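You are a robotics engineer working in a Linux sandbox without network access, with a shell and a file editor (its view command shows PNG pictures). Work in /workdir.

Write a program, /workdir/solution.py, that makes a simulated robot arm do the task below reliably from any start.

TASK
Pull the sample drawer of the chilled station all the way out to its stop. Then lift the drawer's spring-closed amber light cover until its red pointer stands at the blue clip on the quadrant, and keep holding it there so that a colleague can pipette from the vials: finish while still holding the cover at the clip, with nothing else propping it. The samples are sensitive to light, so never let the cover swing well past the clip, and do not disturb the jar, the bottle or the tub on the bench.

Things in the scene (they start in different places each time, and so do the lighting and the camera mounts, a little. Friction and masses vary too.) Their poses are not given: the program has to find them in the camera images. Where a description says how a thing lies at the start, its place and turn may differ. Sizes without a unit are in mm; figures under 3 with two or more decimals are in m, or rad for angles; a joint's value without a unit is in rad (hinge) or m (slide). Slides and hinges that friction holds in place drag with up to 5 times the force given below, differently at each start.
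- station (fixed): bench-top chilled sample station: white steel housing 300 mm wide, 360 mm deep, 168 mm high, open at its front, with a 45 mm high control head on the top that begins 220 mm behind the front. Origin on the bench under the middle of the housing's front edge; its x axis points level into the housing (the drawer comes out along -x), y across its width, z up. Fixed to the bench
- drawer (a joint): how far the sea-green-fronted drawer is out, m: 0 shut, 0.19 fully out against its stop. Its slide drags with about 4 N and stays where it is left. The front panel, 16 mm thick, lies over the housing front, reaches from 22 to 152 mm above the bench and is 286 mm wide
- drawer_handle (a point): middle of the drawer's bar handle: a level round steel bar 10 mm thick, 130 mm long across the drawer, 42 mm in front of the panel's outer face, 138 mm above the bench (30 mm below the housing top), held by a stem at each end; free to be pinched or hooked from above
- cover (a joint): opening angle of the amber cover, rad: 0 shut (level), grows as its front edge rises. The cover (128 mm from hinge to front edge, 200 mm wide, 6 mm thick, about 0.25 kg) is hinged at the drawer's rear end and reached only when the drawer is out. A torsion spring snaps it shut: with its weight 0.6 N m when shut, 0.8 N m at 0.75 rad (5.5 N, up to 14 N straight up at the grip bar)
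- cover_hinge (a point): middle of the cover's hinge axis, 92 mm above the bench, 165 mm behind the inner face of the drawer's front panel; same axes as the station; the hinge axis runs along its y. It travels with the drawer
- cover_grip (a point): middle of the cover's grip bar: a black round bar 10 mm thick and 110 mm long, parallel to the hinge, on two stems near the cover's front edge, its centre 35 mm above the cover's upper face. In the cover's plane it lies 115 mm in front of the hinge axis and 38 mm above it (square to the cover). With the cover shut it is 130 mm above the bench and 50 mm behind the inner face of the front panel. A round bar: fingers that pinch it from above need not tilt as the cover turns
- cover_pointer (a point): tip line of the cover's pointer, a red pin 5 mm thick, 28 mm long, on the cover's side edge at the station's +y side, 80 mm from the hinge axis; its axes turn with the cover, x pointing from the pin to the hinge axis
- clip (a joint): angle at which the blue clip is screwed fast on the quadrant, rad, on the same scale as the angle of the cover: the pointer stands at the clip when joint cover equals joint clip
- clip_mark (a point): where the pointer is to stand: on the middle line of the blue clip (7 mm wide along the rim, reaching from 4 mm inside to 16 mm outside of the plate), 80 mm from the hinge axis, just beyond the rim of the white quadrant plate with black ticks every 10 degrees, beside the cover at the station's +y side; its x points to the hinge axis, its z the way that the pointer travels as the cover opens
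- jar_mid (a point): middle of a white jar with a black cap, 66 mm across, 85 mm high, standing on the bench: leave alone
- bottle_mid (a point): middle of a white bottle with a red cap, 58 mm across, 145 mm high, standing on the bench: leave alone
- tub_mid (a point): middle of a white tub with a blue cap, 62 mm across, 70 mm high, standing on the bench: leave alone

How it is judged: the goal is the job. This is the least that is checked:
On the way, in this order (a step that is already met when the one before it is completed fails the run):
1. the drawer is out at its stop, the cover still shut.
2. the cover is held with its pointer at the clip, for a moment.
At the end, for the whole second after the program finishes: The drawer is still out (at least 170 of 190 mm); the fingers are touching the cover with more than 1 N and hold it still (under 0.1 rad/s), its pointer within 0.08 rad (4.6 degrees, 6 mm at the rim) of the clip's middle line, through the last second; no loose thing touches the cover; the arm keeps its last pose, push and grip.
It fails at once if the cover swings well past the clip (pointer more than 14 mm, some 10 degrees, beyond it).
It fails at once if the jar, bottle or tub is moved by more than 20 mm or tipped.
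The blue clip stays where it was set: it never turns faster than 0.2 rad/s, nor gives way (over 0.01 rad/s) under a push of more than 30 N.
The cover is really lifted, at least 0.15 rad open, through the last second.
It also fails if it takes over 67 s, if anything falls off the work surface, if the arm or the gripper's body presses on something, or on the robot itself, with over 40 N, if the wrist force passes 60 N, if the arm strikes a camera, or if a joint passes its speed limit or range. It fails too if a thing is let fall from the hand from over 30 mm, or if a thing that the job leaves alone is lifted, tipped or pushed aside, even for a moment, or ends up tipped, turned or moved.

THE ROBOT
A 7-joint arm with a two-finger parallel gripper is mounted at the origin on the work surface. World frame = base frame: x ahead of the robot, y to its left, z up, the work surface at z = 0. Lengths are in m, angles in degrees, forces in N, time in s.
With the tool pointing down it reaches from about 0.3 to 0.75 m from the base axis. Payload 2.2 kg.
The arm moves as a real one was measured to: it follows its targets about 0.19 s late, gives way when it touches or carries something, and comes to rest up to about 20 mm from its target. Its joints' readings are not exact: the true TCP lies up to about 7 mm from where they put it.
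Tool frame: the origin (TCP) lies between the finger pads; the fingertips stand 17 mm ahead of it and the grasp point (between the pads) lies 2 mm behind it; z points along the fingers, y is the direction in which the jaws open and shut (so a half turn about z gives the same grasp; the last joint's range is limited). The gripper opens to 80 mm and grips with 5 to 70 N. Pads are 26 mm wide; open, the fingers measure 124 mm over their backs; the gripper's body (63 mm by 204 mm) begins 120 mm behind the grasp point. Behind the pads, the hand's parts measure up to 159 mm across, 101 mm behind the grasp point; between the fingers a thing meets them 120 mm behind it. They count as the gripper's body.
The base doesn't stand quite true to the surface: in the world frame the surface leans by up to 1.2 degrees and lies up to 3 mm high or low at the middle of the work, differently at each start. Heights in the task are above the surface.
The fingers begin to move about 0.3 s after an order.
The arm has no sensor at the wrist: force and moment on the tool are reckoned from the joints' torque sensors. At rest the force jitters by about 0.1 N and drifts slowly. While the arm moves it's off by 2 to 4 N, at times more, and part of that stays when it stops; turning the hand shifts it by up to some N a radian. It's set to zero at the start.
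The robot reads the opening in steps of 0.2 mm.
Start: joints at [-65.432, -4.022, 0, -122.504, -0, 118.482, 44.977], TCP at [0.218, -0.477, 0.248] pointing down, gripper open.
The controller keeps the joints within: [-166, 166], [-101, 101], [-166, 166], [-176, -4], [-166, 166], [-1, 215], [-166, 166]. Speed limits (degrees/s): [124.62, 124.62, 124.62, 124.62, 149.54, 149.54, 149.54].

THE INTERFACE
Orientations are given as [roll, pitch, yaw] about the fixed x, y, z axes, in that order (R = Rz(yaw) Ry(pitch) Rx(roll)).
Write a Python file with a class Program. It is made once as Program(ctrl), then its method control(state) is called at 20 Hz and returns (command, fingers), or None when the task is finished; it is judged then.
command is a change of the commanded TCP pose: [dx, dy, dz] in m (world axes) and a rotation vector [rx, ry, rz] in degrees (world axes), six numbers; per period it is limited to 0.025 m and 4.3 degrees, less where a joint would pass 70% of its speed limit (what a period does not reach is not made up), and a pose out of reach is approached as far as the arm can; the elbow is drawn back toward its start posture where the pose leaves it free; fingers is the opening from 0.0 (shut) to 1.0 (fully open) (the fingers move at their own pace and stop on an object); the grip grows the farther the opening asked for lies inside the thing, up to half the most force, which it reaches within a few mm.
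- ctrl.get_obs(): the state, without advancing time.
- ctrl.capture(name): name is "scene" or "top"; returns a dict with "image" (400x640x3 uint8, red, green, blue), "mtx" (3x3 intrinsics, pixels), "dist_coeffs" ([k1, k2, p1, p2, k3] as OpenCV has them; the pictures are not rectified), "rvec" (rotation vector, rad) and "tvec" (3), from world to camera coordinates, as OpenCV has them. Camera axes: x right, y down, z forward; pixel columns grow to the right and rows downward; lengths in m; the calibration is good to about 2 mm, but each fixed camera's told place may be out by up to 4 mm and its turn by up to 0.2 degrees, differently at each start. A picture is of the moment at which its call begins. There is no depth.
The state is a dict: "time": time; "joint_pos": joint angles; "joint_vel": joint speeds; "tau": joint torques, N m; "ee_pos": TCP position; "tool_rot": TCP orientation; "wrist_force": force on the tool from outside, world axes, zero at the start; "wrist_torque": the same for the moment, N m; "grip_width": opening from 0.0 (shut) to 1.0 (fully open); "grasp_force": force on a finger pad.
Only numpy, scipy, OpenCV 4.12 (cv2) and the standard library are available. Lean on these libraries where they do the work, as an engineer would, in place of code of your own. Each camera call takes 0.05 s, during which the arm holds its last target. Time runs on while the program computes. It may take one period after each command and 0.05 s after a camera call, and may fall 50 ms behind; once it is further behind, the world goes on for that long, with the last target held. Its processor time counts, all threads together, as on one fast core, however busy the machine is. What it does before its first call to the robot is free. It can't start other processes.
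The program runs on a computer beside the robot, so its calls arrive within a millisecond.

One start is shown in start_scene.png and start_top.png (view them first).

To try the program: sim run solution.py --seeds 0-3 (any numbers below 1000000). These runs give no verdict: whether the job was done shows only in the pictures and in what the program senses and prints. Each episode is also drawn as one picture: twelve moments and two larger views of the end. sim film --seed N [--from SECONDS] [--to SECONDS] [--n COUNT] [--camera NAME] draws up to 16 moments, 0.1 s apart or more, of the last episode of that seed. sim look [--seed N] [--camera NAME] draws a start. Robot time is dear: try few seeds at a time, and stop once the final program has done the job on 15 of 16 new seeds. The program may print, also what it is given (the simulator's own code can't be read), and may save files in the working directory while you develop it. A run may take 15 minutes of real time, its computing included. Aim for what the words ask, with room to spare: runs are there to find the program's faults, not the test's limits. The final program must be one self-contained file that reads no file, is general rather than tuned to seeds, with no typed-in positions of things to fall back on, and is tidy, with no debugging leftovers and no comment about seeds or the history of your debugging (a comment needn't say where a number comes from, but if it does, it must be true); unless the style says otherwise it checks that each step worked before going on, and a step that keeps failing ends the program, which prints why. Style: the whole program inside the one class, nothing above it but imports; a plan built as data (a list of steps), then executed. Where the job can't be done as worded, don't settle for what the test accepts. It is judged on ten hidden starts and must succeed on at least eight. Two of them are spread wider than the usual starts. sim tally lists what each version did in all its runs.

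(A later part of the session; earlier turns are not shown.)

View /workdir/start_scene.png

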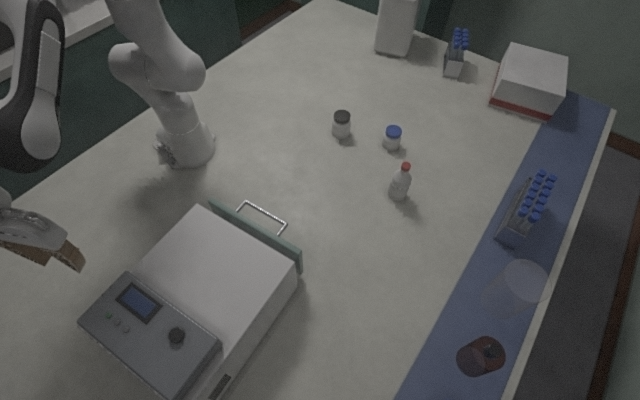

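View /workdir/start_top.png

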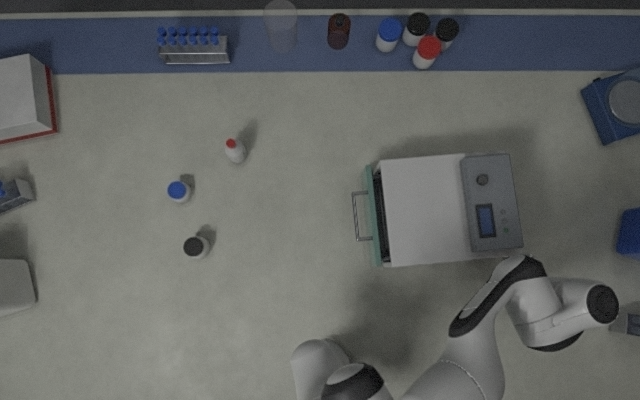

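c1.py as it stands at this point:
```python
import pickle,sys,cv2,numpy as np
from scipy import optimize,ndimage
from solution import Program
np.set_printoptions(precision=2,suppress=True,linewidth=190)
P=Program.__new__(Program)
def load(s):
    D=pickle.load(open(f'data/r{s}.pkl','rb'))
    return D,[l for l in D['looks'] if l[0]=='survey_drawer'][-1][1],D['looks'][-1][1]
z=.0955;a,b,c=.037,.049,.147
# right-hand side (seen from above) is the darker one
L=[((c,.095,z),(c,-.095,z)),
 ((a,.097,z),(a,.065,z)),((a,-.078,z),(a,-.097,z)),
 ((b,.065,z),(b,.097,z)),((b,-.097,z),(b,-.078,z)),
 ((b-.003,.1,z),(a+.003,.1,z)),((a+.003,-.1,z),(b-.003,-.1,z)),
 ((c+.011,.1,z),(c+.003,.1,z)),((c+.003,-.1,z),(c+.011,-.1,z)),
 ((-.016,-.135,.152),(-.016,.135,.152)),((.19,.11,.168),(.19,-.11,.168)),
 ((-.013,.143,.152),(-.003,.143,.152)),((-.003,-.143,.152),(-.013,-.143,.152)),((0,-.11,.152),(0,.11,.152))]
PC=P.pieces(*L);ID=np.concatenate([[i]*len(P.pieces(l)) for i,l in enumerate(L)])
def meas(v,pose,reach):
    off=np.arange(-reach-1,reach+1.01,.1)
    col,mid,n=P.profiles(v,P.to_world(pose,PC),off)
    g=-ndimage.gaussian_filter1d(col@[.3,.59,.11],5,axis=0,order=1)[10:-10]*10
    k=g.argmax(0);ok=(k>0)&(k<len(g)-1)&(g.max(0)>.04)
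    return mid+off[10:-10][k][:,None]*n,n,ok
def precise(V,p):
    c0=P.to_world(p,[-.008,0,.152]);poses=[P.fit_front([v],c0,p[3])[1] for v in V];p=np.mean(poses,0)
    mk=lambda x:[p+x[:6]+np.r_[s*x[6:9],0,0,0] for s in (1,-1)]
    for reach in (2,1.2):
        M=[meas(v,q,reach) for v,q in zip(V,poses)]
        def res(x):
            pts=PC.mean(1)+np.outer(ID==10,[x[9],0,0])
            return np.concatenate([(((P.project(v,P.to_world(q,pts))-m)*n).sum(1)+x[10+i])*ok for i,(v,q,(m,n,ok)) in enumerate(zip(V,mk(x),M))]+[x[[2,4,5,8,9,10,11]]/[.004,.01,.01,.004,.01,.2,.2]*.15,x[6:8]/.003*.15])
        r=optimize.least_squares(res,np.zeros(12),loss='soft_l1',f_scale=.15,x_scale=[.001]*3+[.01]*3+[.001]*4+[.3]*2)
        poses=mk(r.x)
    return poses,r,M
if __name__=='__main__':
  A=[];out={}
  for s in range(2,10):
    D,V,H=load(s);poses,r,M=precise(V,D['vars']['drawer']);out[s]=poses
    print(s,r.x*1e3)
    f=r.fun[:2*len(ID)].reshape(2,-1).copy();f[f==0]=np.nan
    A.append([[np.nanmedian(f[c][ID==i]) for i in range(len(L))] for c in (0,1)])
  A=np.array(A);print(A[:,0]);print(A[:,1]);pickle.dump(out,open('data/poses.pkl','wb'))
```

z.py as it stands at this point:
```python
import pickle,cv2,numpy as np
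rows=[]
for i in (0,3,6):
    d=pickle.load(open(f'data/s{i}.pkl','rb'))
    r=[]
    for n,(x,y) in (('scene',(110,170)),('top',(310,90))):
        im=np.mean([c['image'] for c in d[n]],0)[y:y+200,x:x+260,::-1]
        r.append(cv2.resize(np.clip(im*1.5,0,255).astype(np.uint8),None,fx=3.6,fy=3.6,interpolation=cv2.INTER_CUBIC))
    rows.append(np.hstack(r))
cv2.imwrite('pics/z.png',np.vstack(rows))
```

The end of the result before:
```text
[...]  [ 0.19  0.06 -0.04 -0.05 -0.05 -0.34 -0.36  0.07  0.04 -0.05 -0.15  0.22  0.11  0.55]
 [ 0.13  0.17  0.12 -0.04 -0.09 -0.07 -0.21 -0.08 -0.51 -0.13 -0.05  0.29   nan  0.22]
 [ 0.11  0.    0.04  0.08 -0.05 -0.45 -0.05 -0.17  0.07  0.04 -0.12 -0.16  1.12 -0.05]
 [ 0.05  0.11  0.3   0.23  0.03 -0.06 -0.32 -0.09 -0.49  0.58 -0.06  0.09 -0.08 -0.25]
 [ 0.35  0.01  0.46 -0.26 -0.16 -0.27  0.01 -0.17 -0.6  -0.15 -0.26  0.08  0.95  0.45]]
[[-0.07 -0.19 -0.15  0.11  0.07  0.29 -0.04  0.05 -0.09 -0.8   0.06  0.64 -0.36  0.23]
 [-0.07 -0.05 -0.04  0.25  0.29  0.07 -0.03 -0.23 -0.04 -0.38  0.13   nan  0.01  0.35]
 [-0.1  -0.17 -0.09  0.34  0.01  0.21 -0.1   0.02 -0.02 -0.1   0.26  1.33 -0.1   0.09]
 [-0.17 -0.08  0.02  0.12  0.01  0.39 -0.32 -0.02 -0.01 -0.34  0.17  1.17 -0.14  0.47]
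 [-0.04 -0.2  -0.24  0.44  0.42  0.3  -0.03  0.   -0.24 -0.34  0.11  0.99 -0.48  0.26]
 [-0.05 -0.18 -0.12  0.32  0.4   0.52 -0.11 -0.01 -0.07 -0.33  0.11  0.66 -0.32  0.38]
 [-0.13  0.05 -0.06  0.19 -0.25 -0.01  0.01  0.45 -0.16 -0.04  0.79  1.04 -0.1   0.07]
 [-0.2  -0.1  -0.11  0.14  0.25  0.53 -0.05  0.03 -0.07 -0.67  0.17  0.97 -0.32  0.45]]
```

```bash
cd /workdir; cat > c2.py <<'E'
from c1 import *
import itertools
N=30;S=6
G0=dict(r0=52,r1=76,y0=108,y1=128,yp=113,pi=56,po=73,sig=1.2,p0=100,p1=128)
def box(*r): return np.array(list(itertools.product(*r)))/1e3
def layers(v,q,org,clip,cov,G,sh=(0,0)):
    eye=(-cv2.Rodrigues(v['rvec'])[0].T@v['tvec']-q[:3])@P.axes(q)
    can=np.zeros((N*S,N*S,4),np.uint8)
    def draw(pts,col,hull=True):
        uv=np.round(((P.project(v,P.to_world(q,pts))+sh-org+.5)*S-.5)*16).astype(np.int32)
        cv2.fillPoly(can,[cv2.convexHull(uv) if hull else uv],col,cv2.LINE_AA,4)
    a=np.linspace(0,1.05,9)
    arc=lambda r:P.HINGE+np.c_[-r*np.cos(a),a*0+G['yp'],r*np.sin(a)]/1e3
    def part(y):
        draw(P.swung(box((-G['r1'],-G['r0']),(y,G['yp']),(-3.5,3.5)),clip),(0,0,0,255))
        draw(P.swung(box((-G['r1'],-G['r0']),(y,G['yp']),(3.5,)),clip),(255,0,0,0))
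    ys=(G['y1'],G['y0']) if eye[1]<.113 else (G['y0'],G['y1'])
    draw(P.swung(box((-116,-18),(40,100),(-3,3)),cov),(0,0,255,0))
    pin=P.swung(box((-82.2,-77.8),(G['p0'],G['p1']),(-2.2,2.2)),cov)
    if cov<.2:draw(pin,(0,255,0,0))
    part(ys[0]);draw(np.vstack([arc(G['pi']),arc(G['po'])[::-1]]),(0,0,0,0),False);part(ys[1])
    if cov>=.2:draw(pin,(0,255,0,0))
    return cv2.GaussianBlur(cv2.resize(can.astype(np.float32)/255,(N,N),interpolation=cv2.INTER_AREA),(0,0),G['sig'])
def patch(v,q):
    org=np.round(P.project(v,P.to_world(q,(.105,.117,.122)))).astype(int)-N//2
    im=v['image'][org[1]:org[1]+N,org[0]:org[0]+N]
    return org,np.dstack([im[...,2]-im[...,1],im[...,0]-im[...,1]])
def resid(v,q,clip,cov,G,sh=(0,0),side=.7):
    org,c=patch(v,q);l=layers(v,q,org,clip,cov,G,sh).reshape(-1,4)
    A=np.c_[l[:,0]+side*l[:,3],l[:,1:3],np.ones(N*N)];y=c.reshape(-1,2)
    return (y-A@np.linalg.lstsq(A,y,rcond=None)[0]).reshape(N,N,2),c
def lsq(f,x0,h,it=12):
    h=np.array(h,float)
    jac=lambda x:np.array([(f(x+d)-f(x-d))/(2*d.sum()) for d in np.diag(h)]).T
    return optimize.least_squares(f,x0,jac,x_scale=h,max_nfev=it)
if __name__=='__main__':
  poses=pickle.load(open('data/poses.pkl','rb'));rows=[]
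  keys=['r0','r1','y0','y1','sig','p0','p1']
  for s in range(2,10):
    D,V,H=load(s);Q=poses[s]
    def g(x):return dict(G0,**dict(zip(keys,x[2:])))
    def allr(x):return [resid(v,q,x[0],c,g(x)) for W,c in ((V,0),(H,x[1])) for v,q in zip(W,Q)]
    r=lsq(lambda x:np.ravel([a[0] for a in allr(x)]),[D['vars']['clip']]*2+[G0[k] for k in keys],[.01,.01,.5,.5,.5,.5,.05,.5,.5])
    print(s,round(D['vars']['clip'],3),np.round(r.x[:2]*1000),r.x[2:])
    rows.append(np.hstack([np.dstack([m[...,0],m[...,0]*0,m[...,1]]) for a in allr(r.x) for m in a[::-1]]))
  cv2.imwrite('pics/z.png',cv2.resize(np.clip(100+np.vstack(rows)*500,0,255).astype(np.uint8),None,fx=7,fy=7,interpolation=cv2.INTER_NEAREST))
E
time python3 c2.py
```

View /workdir/pics/z.png

```text
2 0.643 [674. 644.] [ 50.37  77.69 112.02 126.68   2.03  96.39 126.77]
3 0.518 [563. 533.] [ 51.15  78.03 111.24 128.35   2.05 101.48 127.69]
4 0.476 [523. 470.] [ 50.22  76.86 109.87 129.22   1.89 101.19 125.72]
5 0.495 [516. 475.] [ 51.24  75.75 110.69 128.48   2.    99.55 126.99]
6 0.59 [609. 631.] [ 51.38  76.88 110.72 128.03   2.01 101.76 126.3 ]
7 0.679 [722. 691.] [ 51.45  79.55 110.45 126.88   1.97  99.33 126.67]
8 0.494 [515. 530.] [ 51.51  77.64 111.03 129.94   1.8   93.61 129.44]
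9 0.669 [675. 683.] [ 50.08  75.74 110.03 128.04   1.99 100.45 126.87]

real	0m5.093s
user	0m9.838s
sys	0m0.144s
```

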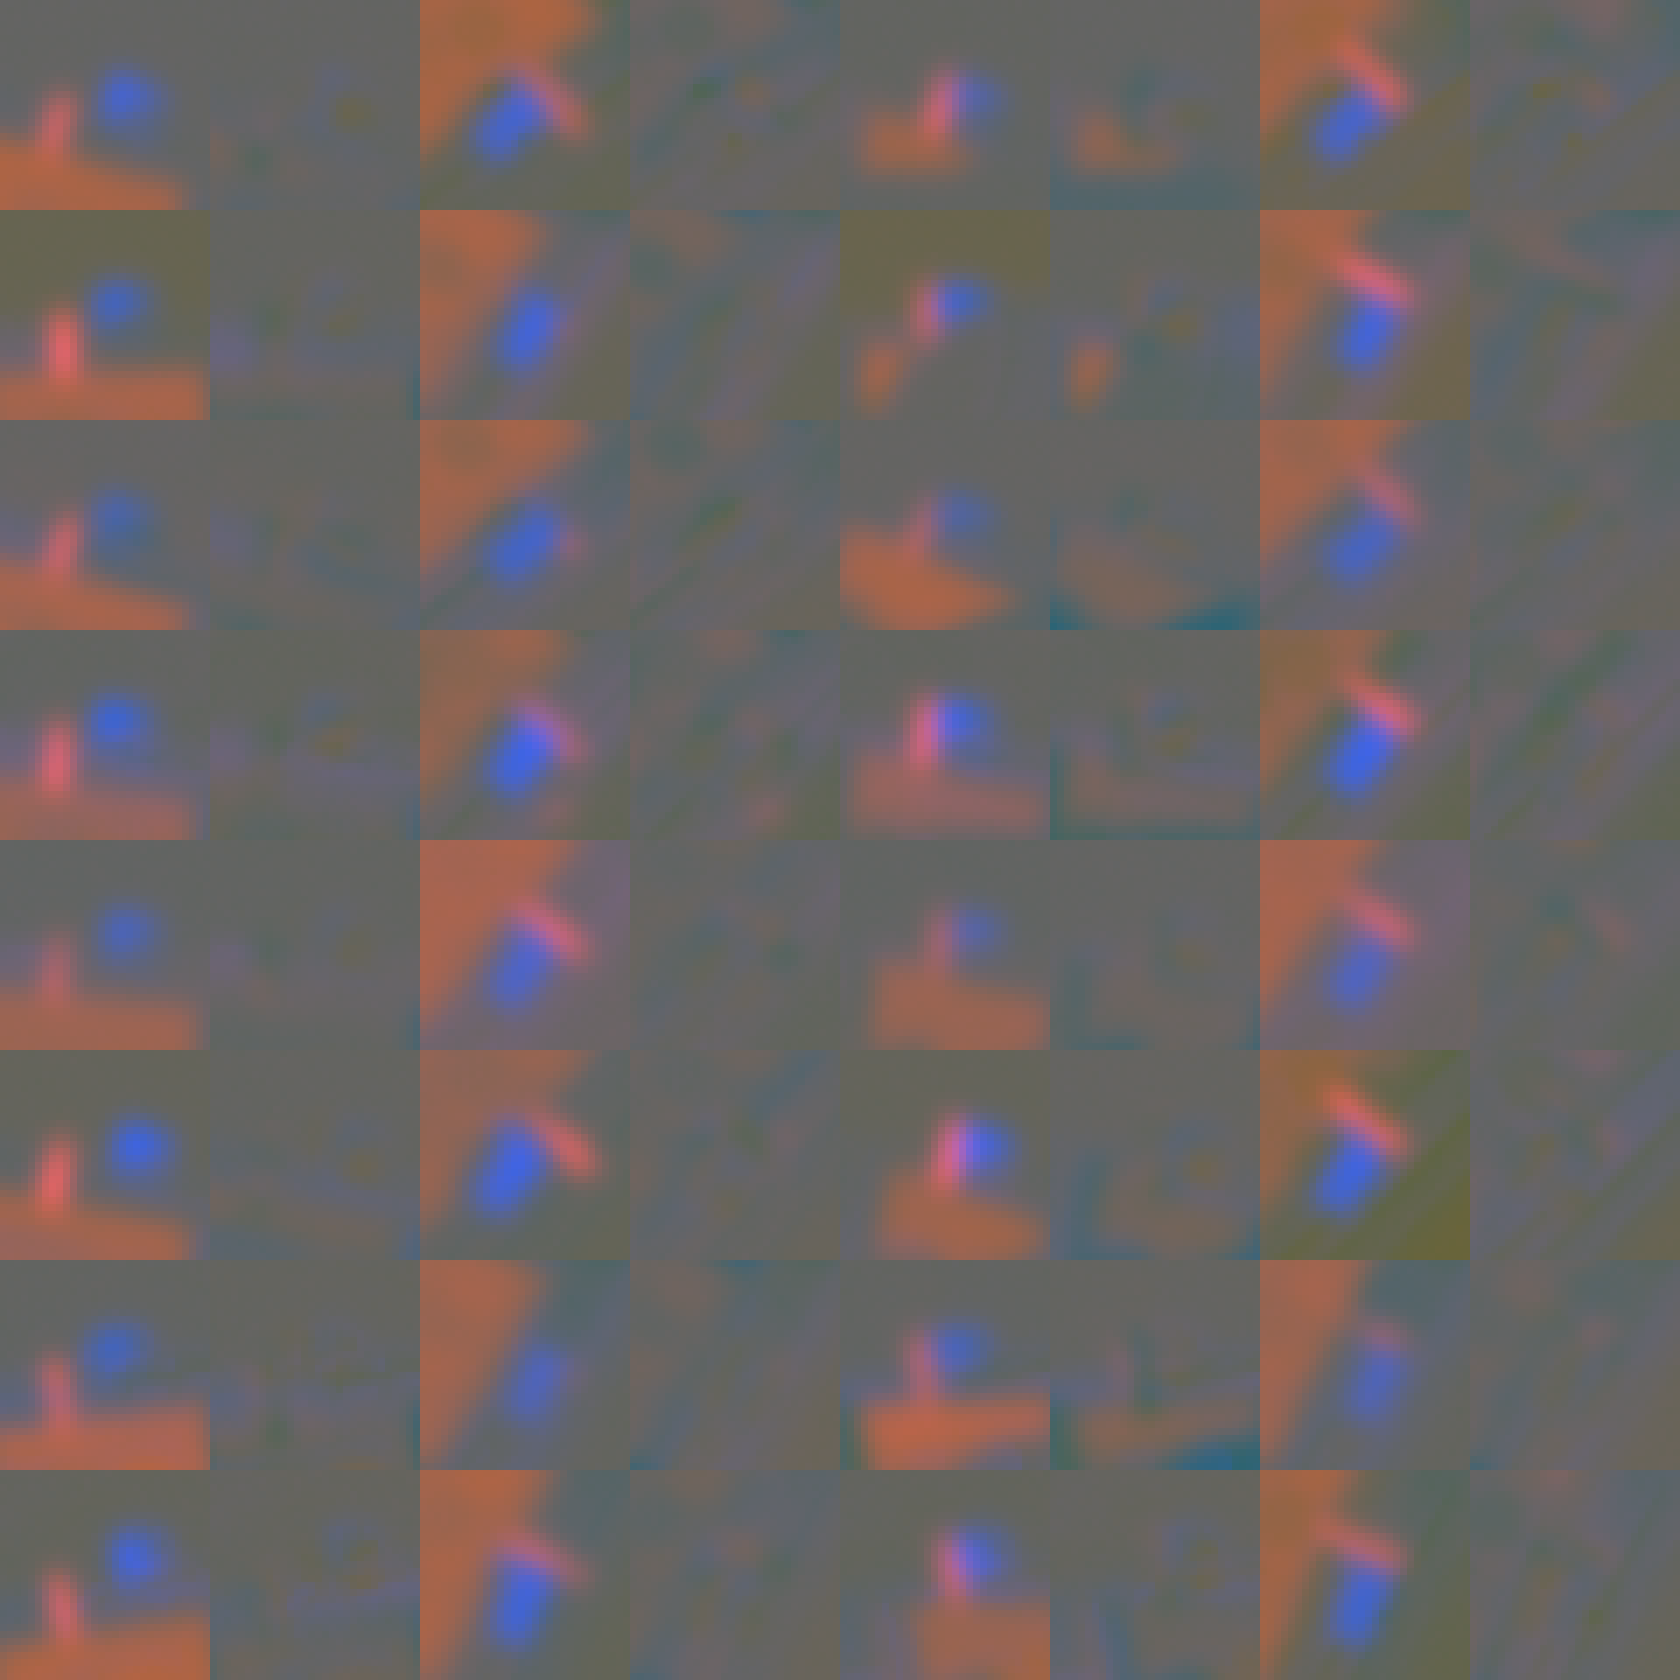

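```bash
cd /workdir; export OPENBLAS_NUM_THREADS=1; cat > c3.py <<'E'
import c1,warnings;warnings.simplefilter('ignore')
from c1 import *
DATA={s:load(s) for s in range(2,10)}
def setup(gam,a=.037,b=.049,c=.147,z=.0955):
    L=[((c,.095,z),(c,-.095,z)),((a,.097,z),(a,.065,z)),((a,-.078,z),(a,-.097,z)),((b,.065,z),(b,.097,z)),((b,-.097,z),(b,-.078,z)),
     ((b-.003,.1,z),(a+.003,.1,z)),((a+.003,-.1,z),(b-.003,-.1,z)),((c+.011,.1,z),(c+.003,.1,z)),((c+.003,-.1,z),(c+.011,-.1,z)),
     ((-.016,-.135,.152),(-.016,.135,.152)),((.19,.11,.168),(.19,-.11,.168)),
     ((-.013,.143,.152),(-.003,.143,.152)),((-.003,-.143,.152),(-.013,-.143,.152)),((0,-.11,.152),(0,.11,.152))]
    c1.PC=PC=P.pieces(*L)
    def meas(v,pose,reach):
        off=np.arange(-reach-1.5,reach+1.51,.05)
        w=dict(v,image=v['image']**gam)
        col,mid,n=P.profiles(w,P.to_world(pose,PC),off)
        g=-ndimage.gaussian_filter1d(col@[.3,.59,.11],10,axis=0,order=1)[30:-30]*20
        k=g.argmax(0);ok=(k>0)&(k<len(g)-1)&(g.max(0)>.04)
        eye=(-cv2.Rodrigues(v['rvec'])[0].T@v['tvec']-pose[:3])@P.axes(pose)
        ok&=ID!=(11 if eye[1]>0 else 12)
        return mid+off[30:-30][k][:,None]*n,n,ok
    c1.meas=meas
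if __name__=='__main__':
 for gam in (1,2.2):
  setup(gam);A=[];out={}
  for s,(D,V,H) in DATA.items():
    poses,r,M=precise(V,D['vars']['drawer']);out[s]=poses
    tr=np.array([l[3]['ee_pos'] for l in D['log'] if l[0]=='pull_to_stop']);d=(tr[-12]-tr[20]);d/=np.linalg.norm(d)
    print(s,r.x*1e3,'cost',round(r.cost,2),'felt pitch',round(d[2]*1e3,1))
    f=r.fun[:2*len(ID)].reshape(2,-1).copy();f[f==0]=np.nan
    A.append([[np.nanmedian(f[c][ID==i]) for i in range(len(L))] for c in (0,1)])
  A=np.array(A);print(np.nanmean(A,0));print(np.nanstd(A,0));pickle.dump(out,open(f'data/poses{gam}.pkl','wb'))
E
python3 c3.py
cat > c4.py <<'E'
from c1 import *
poses=pickle.load(open('data/poses1.pkl','rb'))
rows=[]
for c in (0,1):
  for z,xr in ((.152,(-.07,.02)),(.0955,(.02,.2))):
    U,W=np.meshgrid(np.arange(*xr,.0003),np.arange(.16,-.16,-.0003));acc=0
    for s in range(2,10):
        v=load(s)[1][c];acc=acc+cv2.remap(v['image'],P.project(v,P.to_world(poses[s][c],np.dstack([U,W,U*0+z]))).astype(np.float32),None,cv2.INTER_CUBIC)
    im=np.clip(acc/8*190,0,255).astype(np.uint8)[...,::-1].copy()
    for x in (-.016,0,.037,.049,.085,.147,.165):
        if xr[0]<x<xr[1]: im[::6,round((x-xr[0])/.0003)]=(0,255,255)
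    for y in (.143,-.143,.1,-.1,.128): im[round((.16-y)/.0003),::6]=(0,255,255)
    rows.append(im)
cv2.imwrite('pics/z.png',np.hstack(rows))
E
python3 c4.py
```

View /workdir/pics/z.png

```text
2 [-1.97  3.07 -4.92  7.46  7.01 -3.46  4.2  -1.47 -2.69  1.61 71.86 74.67] cost 3.13 felt pitch 15.4
3 [  3.49   1.93  -4.64  -3.98   0.75  22.73   0.87  -0.93  -2.6    1.51 -17.8  260.71] cost 2.41 felt pitch 5.1
4 [ -0.54  -0.18   0.17   2.26  -2.91  -1.25   0.28  -1.23  -2.27   1.58 -50.35 223.46] cost 0.82 felt pitch -3.3
5 [  0.92   3.34  -5.64   4.11  18.2   10.88   0.72   0.74  -6.83   0.63 -59.67 251.56] cost 2.66 felt pitch 17.3
6 [  -1.36   -0.61    0.49    4.86   -3.56   -6.42   -0.73   -1.18   -1.22    0.16 -101.87  156.64] cost 1.82 felt pitch 2.6
7 [  2.32   1.05  -1.78   1.42  12.8    0.65   0.35  -0.67  -3.94   0.15  46.69 201.25] cost 1.74 felt pitch 17.8
8 [ -2.79   3.9   -2.81  -3.62  10.1   -3.74  -1.13  -1.08   3.6   -0.76  70.   357.88] cost 1.69 felt pitch -0.7
9 [  1.75  -0.8   -7.22   1.14  -4.83   2.55   4.7   -0.79 -10.24   0.39 -35.84 222.09] cost 3.75 felt pitch -6.4
[[ 0.16  0.05  0.17 -0.04 -0.09 -0.27 -0.17 -0.05 -0.23 -0.04 -0.12  0.05   nan  0.26]
 [-0.09 -0.08 -0.09  0.23  0.18  0.21 -0.05 -0.12 -0.07 -0.36  0.22   nan -0.27  0.32]]
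[[0.1  0.13 0.15 0.15 0.12 0.18 0.12 0.07 0.25 0.23 0.06 0.14  nan 0.29]
 [0.06 0.08 0.07 0.11 0.24 0.15 0.08 0.06 0.09 0.22 0.22  nan 0.17 0.15]]
2 [  -2.03    3.7    -5.49    7.12   11.33   -3.41    4.61   -1.74   -2.72    1.26  -24.33 -140.03] cost 3.5 felt pitch 15.4
3 [   3.33    2.32   -5.67   -3.6     1.98   22.47    1.18   -1.23   -2.37    1.13 -169.03   62.52] cost 2.68 felt pitch 5.1
4 [  -0.39    0.01   -1.51    2.65   -2.39   -2.63    0.82   -1.44   -3.23    1.43 -193.68   99.73] cost 0.75 felt pitch -3.3
5 [   0.62    3.34   -8.      4.09   14.04   10.34    1.4     0.23   -6.58    0.8  -219.16    4.86] cost 3.01 felt pitch 17.3
6 [  -1.78   -0.47    0.23    5.62   -3.42   -8.09   -0.56   -1.39   -0.53    0.5  -175.99    1.02] cost 1.79 felt pitch 2.6
7 [   2.28    0.81   -3.52    1.23    9.66    1.84    0.85   -0.95   -4.15    0.58 -100.95   -9.1 ] cost 1.81 felt pitch 17.8
8 [ -3.07   4.55  -4.55  -2.7   14.17  -3.49  -0.43  -1.32   2.88  -0.02 -68.36 186.71] cost 1.82 felt pitch -0.7
9 [   0.77   -0.65   -7.65    1.91   -4.18   -2.03    5.17   -1.14   -8.87    0.47 -135.47   23.53] cost 4.29 felt pitch -6.4
[[ 0.15  0.02  0.12  0.02 -0.07 -0.21 -0.1  -0.05 -0.22 -0.06 -0.11  0.04   nan  0.28]
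 [-0.09 -0.06 -0.05  0.37  0.26  0.15 -0.06 -0.08 -0.11 -0.37  0.15   nan -0.34  0.38]]
[[0.08 0.14 0.1  0.13 0.12 0.14 0.11 0.07 0.22 0.29 0.04 0.11  nan 0.3 ]
 [0.06 0.08 0.07 0.09 0.23 0.16 0.09 0.14 0.11 0.24 0.09  nan 0.19 0.2 ]]
```

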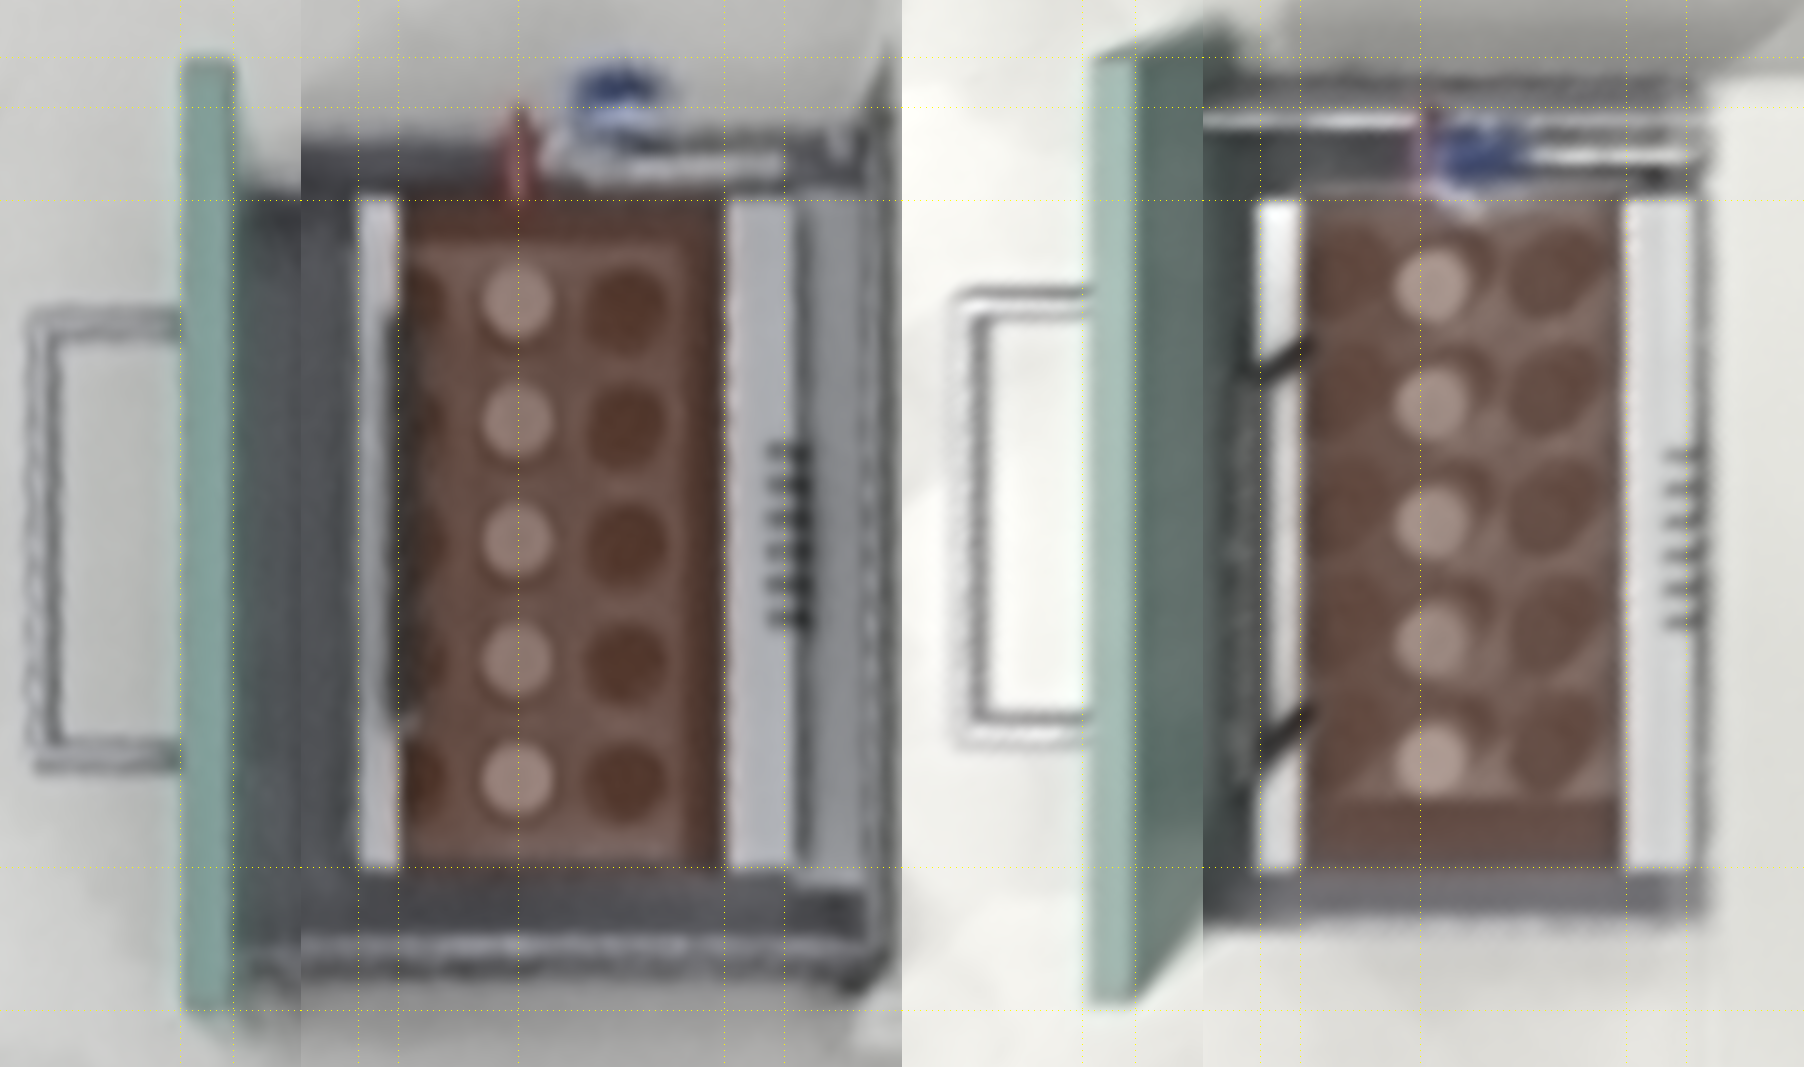

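```bash
cd /workdir; export OPENBLAS_NUM_THREADS=1; python3 - <<'E'
s=open('c2.py').read()
s=s.replace("part(ys[0]);draw(np.vstack([arc(G['pi']),arc(G['po'])[::-1]]),(0,0,0,0),False);part(ys[1])",
"""part(ys[0]);part(ys[1])
    a=np.linspace(clip+.05,max(G['end'],clip+.06),5)
    for a0,a1 in zip(a,a[1:]):
        sec=box((-G['po'],-G['pi']),(G['yp']-G['t']/2,G['yp']+G['t']/2),(0,))
        draw(np.vstack([P.swung(sec,a0),P.swung(sec,a1)]),(0,0,0,0))""")
s=s.replace("sig=1.2,","sig=2,t=3,end=1.0,side=.7,").replace("side*l","G['side']*l")
open('c2.py','w').write(s)
E
cat > c5.py <<'E'
from c2 import *
poses=pickle.load(open('data/poses1.pkl','rb'));SS=list(range(2,10));DATA={s:load(s) for s in SS}
print('old',np.array([DATA[s][0]['vars']['clip'] for s in SS])*1e3)
for keys,h in ((['r0','r1','y0','y1','sig','yp','pi','po','t','end','side'],[.5,.5,.5,.5,.05,.5,1,1,.5,.03,.05]),(['r0','r1','yp','pi','t','end','side'],[.5,.5,.5,1,.5,.03,.05])):
    g=lambda x:dict(G0,**dict(zip(keys,x[8:])))
    r=lsq(lambda x:np.ravel([resid(v,q,x[i],0,g(x))[0][...,0] for i,s in enumerate(SS) for v,q in zip(DATA[s][1],poses[s])]),[DATA[s][0]['vars']['clip']+.03 for s in SS]+[G0[k] for k in keys],[.01]*8+h,25)
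    G=g(r.x);print({k:round(float(v),2) for k,v in G.items()},r.cost);print('joint',r.x[:8]*1e3)
    for c in (0,1):
        print('cam',c,np.array([lsq(lambda x:resid(DATA[s][1][c],poses[s][c],x[0],0,G)[0][...,0].ravel(),[r.x[i]],[.02]).x[0]-r.x[i] for i,s in enumerate(SS)])*1e3)
a,b,z=-.128,-.116,.0035
pc=P.pieces(((a,.097,z),(a,.06,z)),((b,.06,z),(b,.097,z)),*[((b-.003,.1,z),(a+.003,.1,z))]*2)
for s in SS:
    D,V,H=DATA[s];out=[]
    P.state=D['log'][-1][3];P.drawer=D['vars']['drawer'];P.shut_tcp=D['vars']['shut_tcp'];felt=P.felt_angle()
    th=felt+np.arange(-.15,.15,.003)
    for v,q in zip(H,poses[s]):
        sc=[np.sqrt(np.maximum(-np.diff(P.profiles(v,P.to_world(q,P.swung(pc,t)),[-.6,.9])[0][...,1],axis=0),0)+.02).mean() for t in th]
        out+=[(th[np.argmax(sc)]-felt)*1e3]
    for v,q in zip(H,poses[s]):
        sc=[(resid(v,q,r.x[s-2],t,G)[0]**2).sum() for t in th];out+=[(th[np.argmin(sc)]-felt)*1e3]
    print(s,round(felt,3),'strip top,scene; pin top,scene',np.round(out))
E
time python3 c5.py
```

```text
old [642.79 517.9  475.54 494.7  590.15 679.37 493.81 669.04]
{'r0': 51.2, 'r1': 76.98, 'y0': 107.78, 'y1': 127.08, 'yp': 112.39, 'pi': 55.77, 'po': 74.63, 'sig': 2.12, 't': 5.13, 'end': 1.0, 'side': 0.49, 'p0': 100.0, 'p1': 128.0} 0.6876851679362621
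joint [670.42 582.74 526.49 523.34 607.27 716.37 538.58 702.53]
cam 0 [-8.47 -1.63 56.69 17.53  5.76 -9.47  4.39  0.  ]
cam 1 [ 14.7   -3.22 -77.02 -26.8  -13.95   0.24 -75.11   0.  ]
{'r0': 50.87, 'r1': 77.04, 'y0': 108.0, 'y1': 128.0, 'yp': 112.21, 'pi': 57.13, 'po': 73.0, 'sig': 2.0, 't': 3.99, 'end': 0.95, 'side': 0.42, 'p0': 100.0, 'p1': 128.0} 0.7028574905864498
joint [651.97 559.8  502.59 507.1  589.83 699.92 517.07 689.97]
cam 0 [-18.15   0.    49.54  15.87   0.   -13.35   0.74   0.  ]
cam 1 [ 24.68  -7.68 -75.29 -27.4   -6.59  20.69 -71.92   0.04]
2 0.642 strip top,scene; pin top,scene [-93.  -9.   6.   9.]
3 0.517 strip top,scene; pin top,scene [ 6. 15.  3. 57.]
4 0.468 strip top,scene; pin top,scene [  0. -51.   6.   3.]
5 0.491 strip top,scene; pin top,scene [ -3. -12.  -3. -69.]
6 0.584 strip top,scene; pin top,scene [ 15. -12.  63.  24.]
7 0.678 strip top,scene; pin top,scene [ -3. -21.  27.   0.]
8 0.491 strip top,scene; pin top,scene [-21.   3.  45. 141.]
9 0.662 strip top,scene; pin top,scene [-48.  -3.  42.  -9.]

real	0m17.390s
user	0m17.052s
sys	0m0.227s
```

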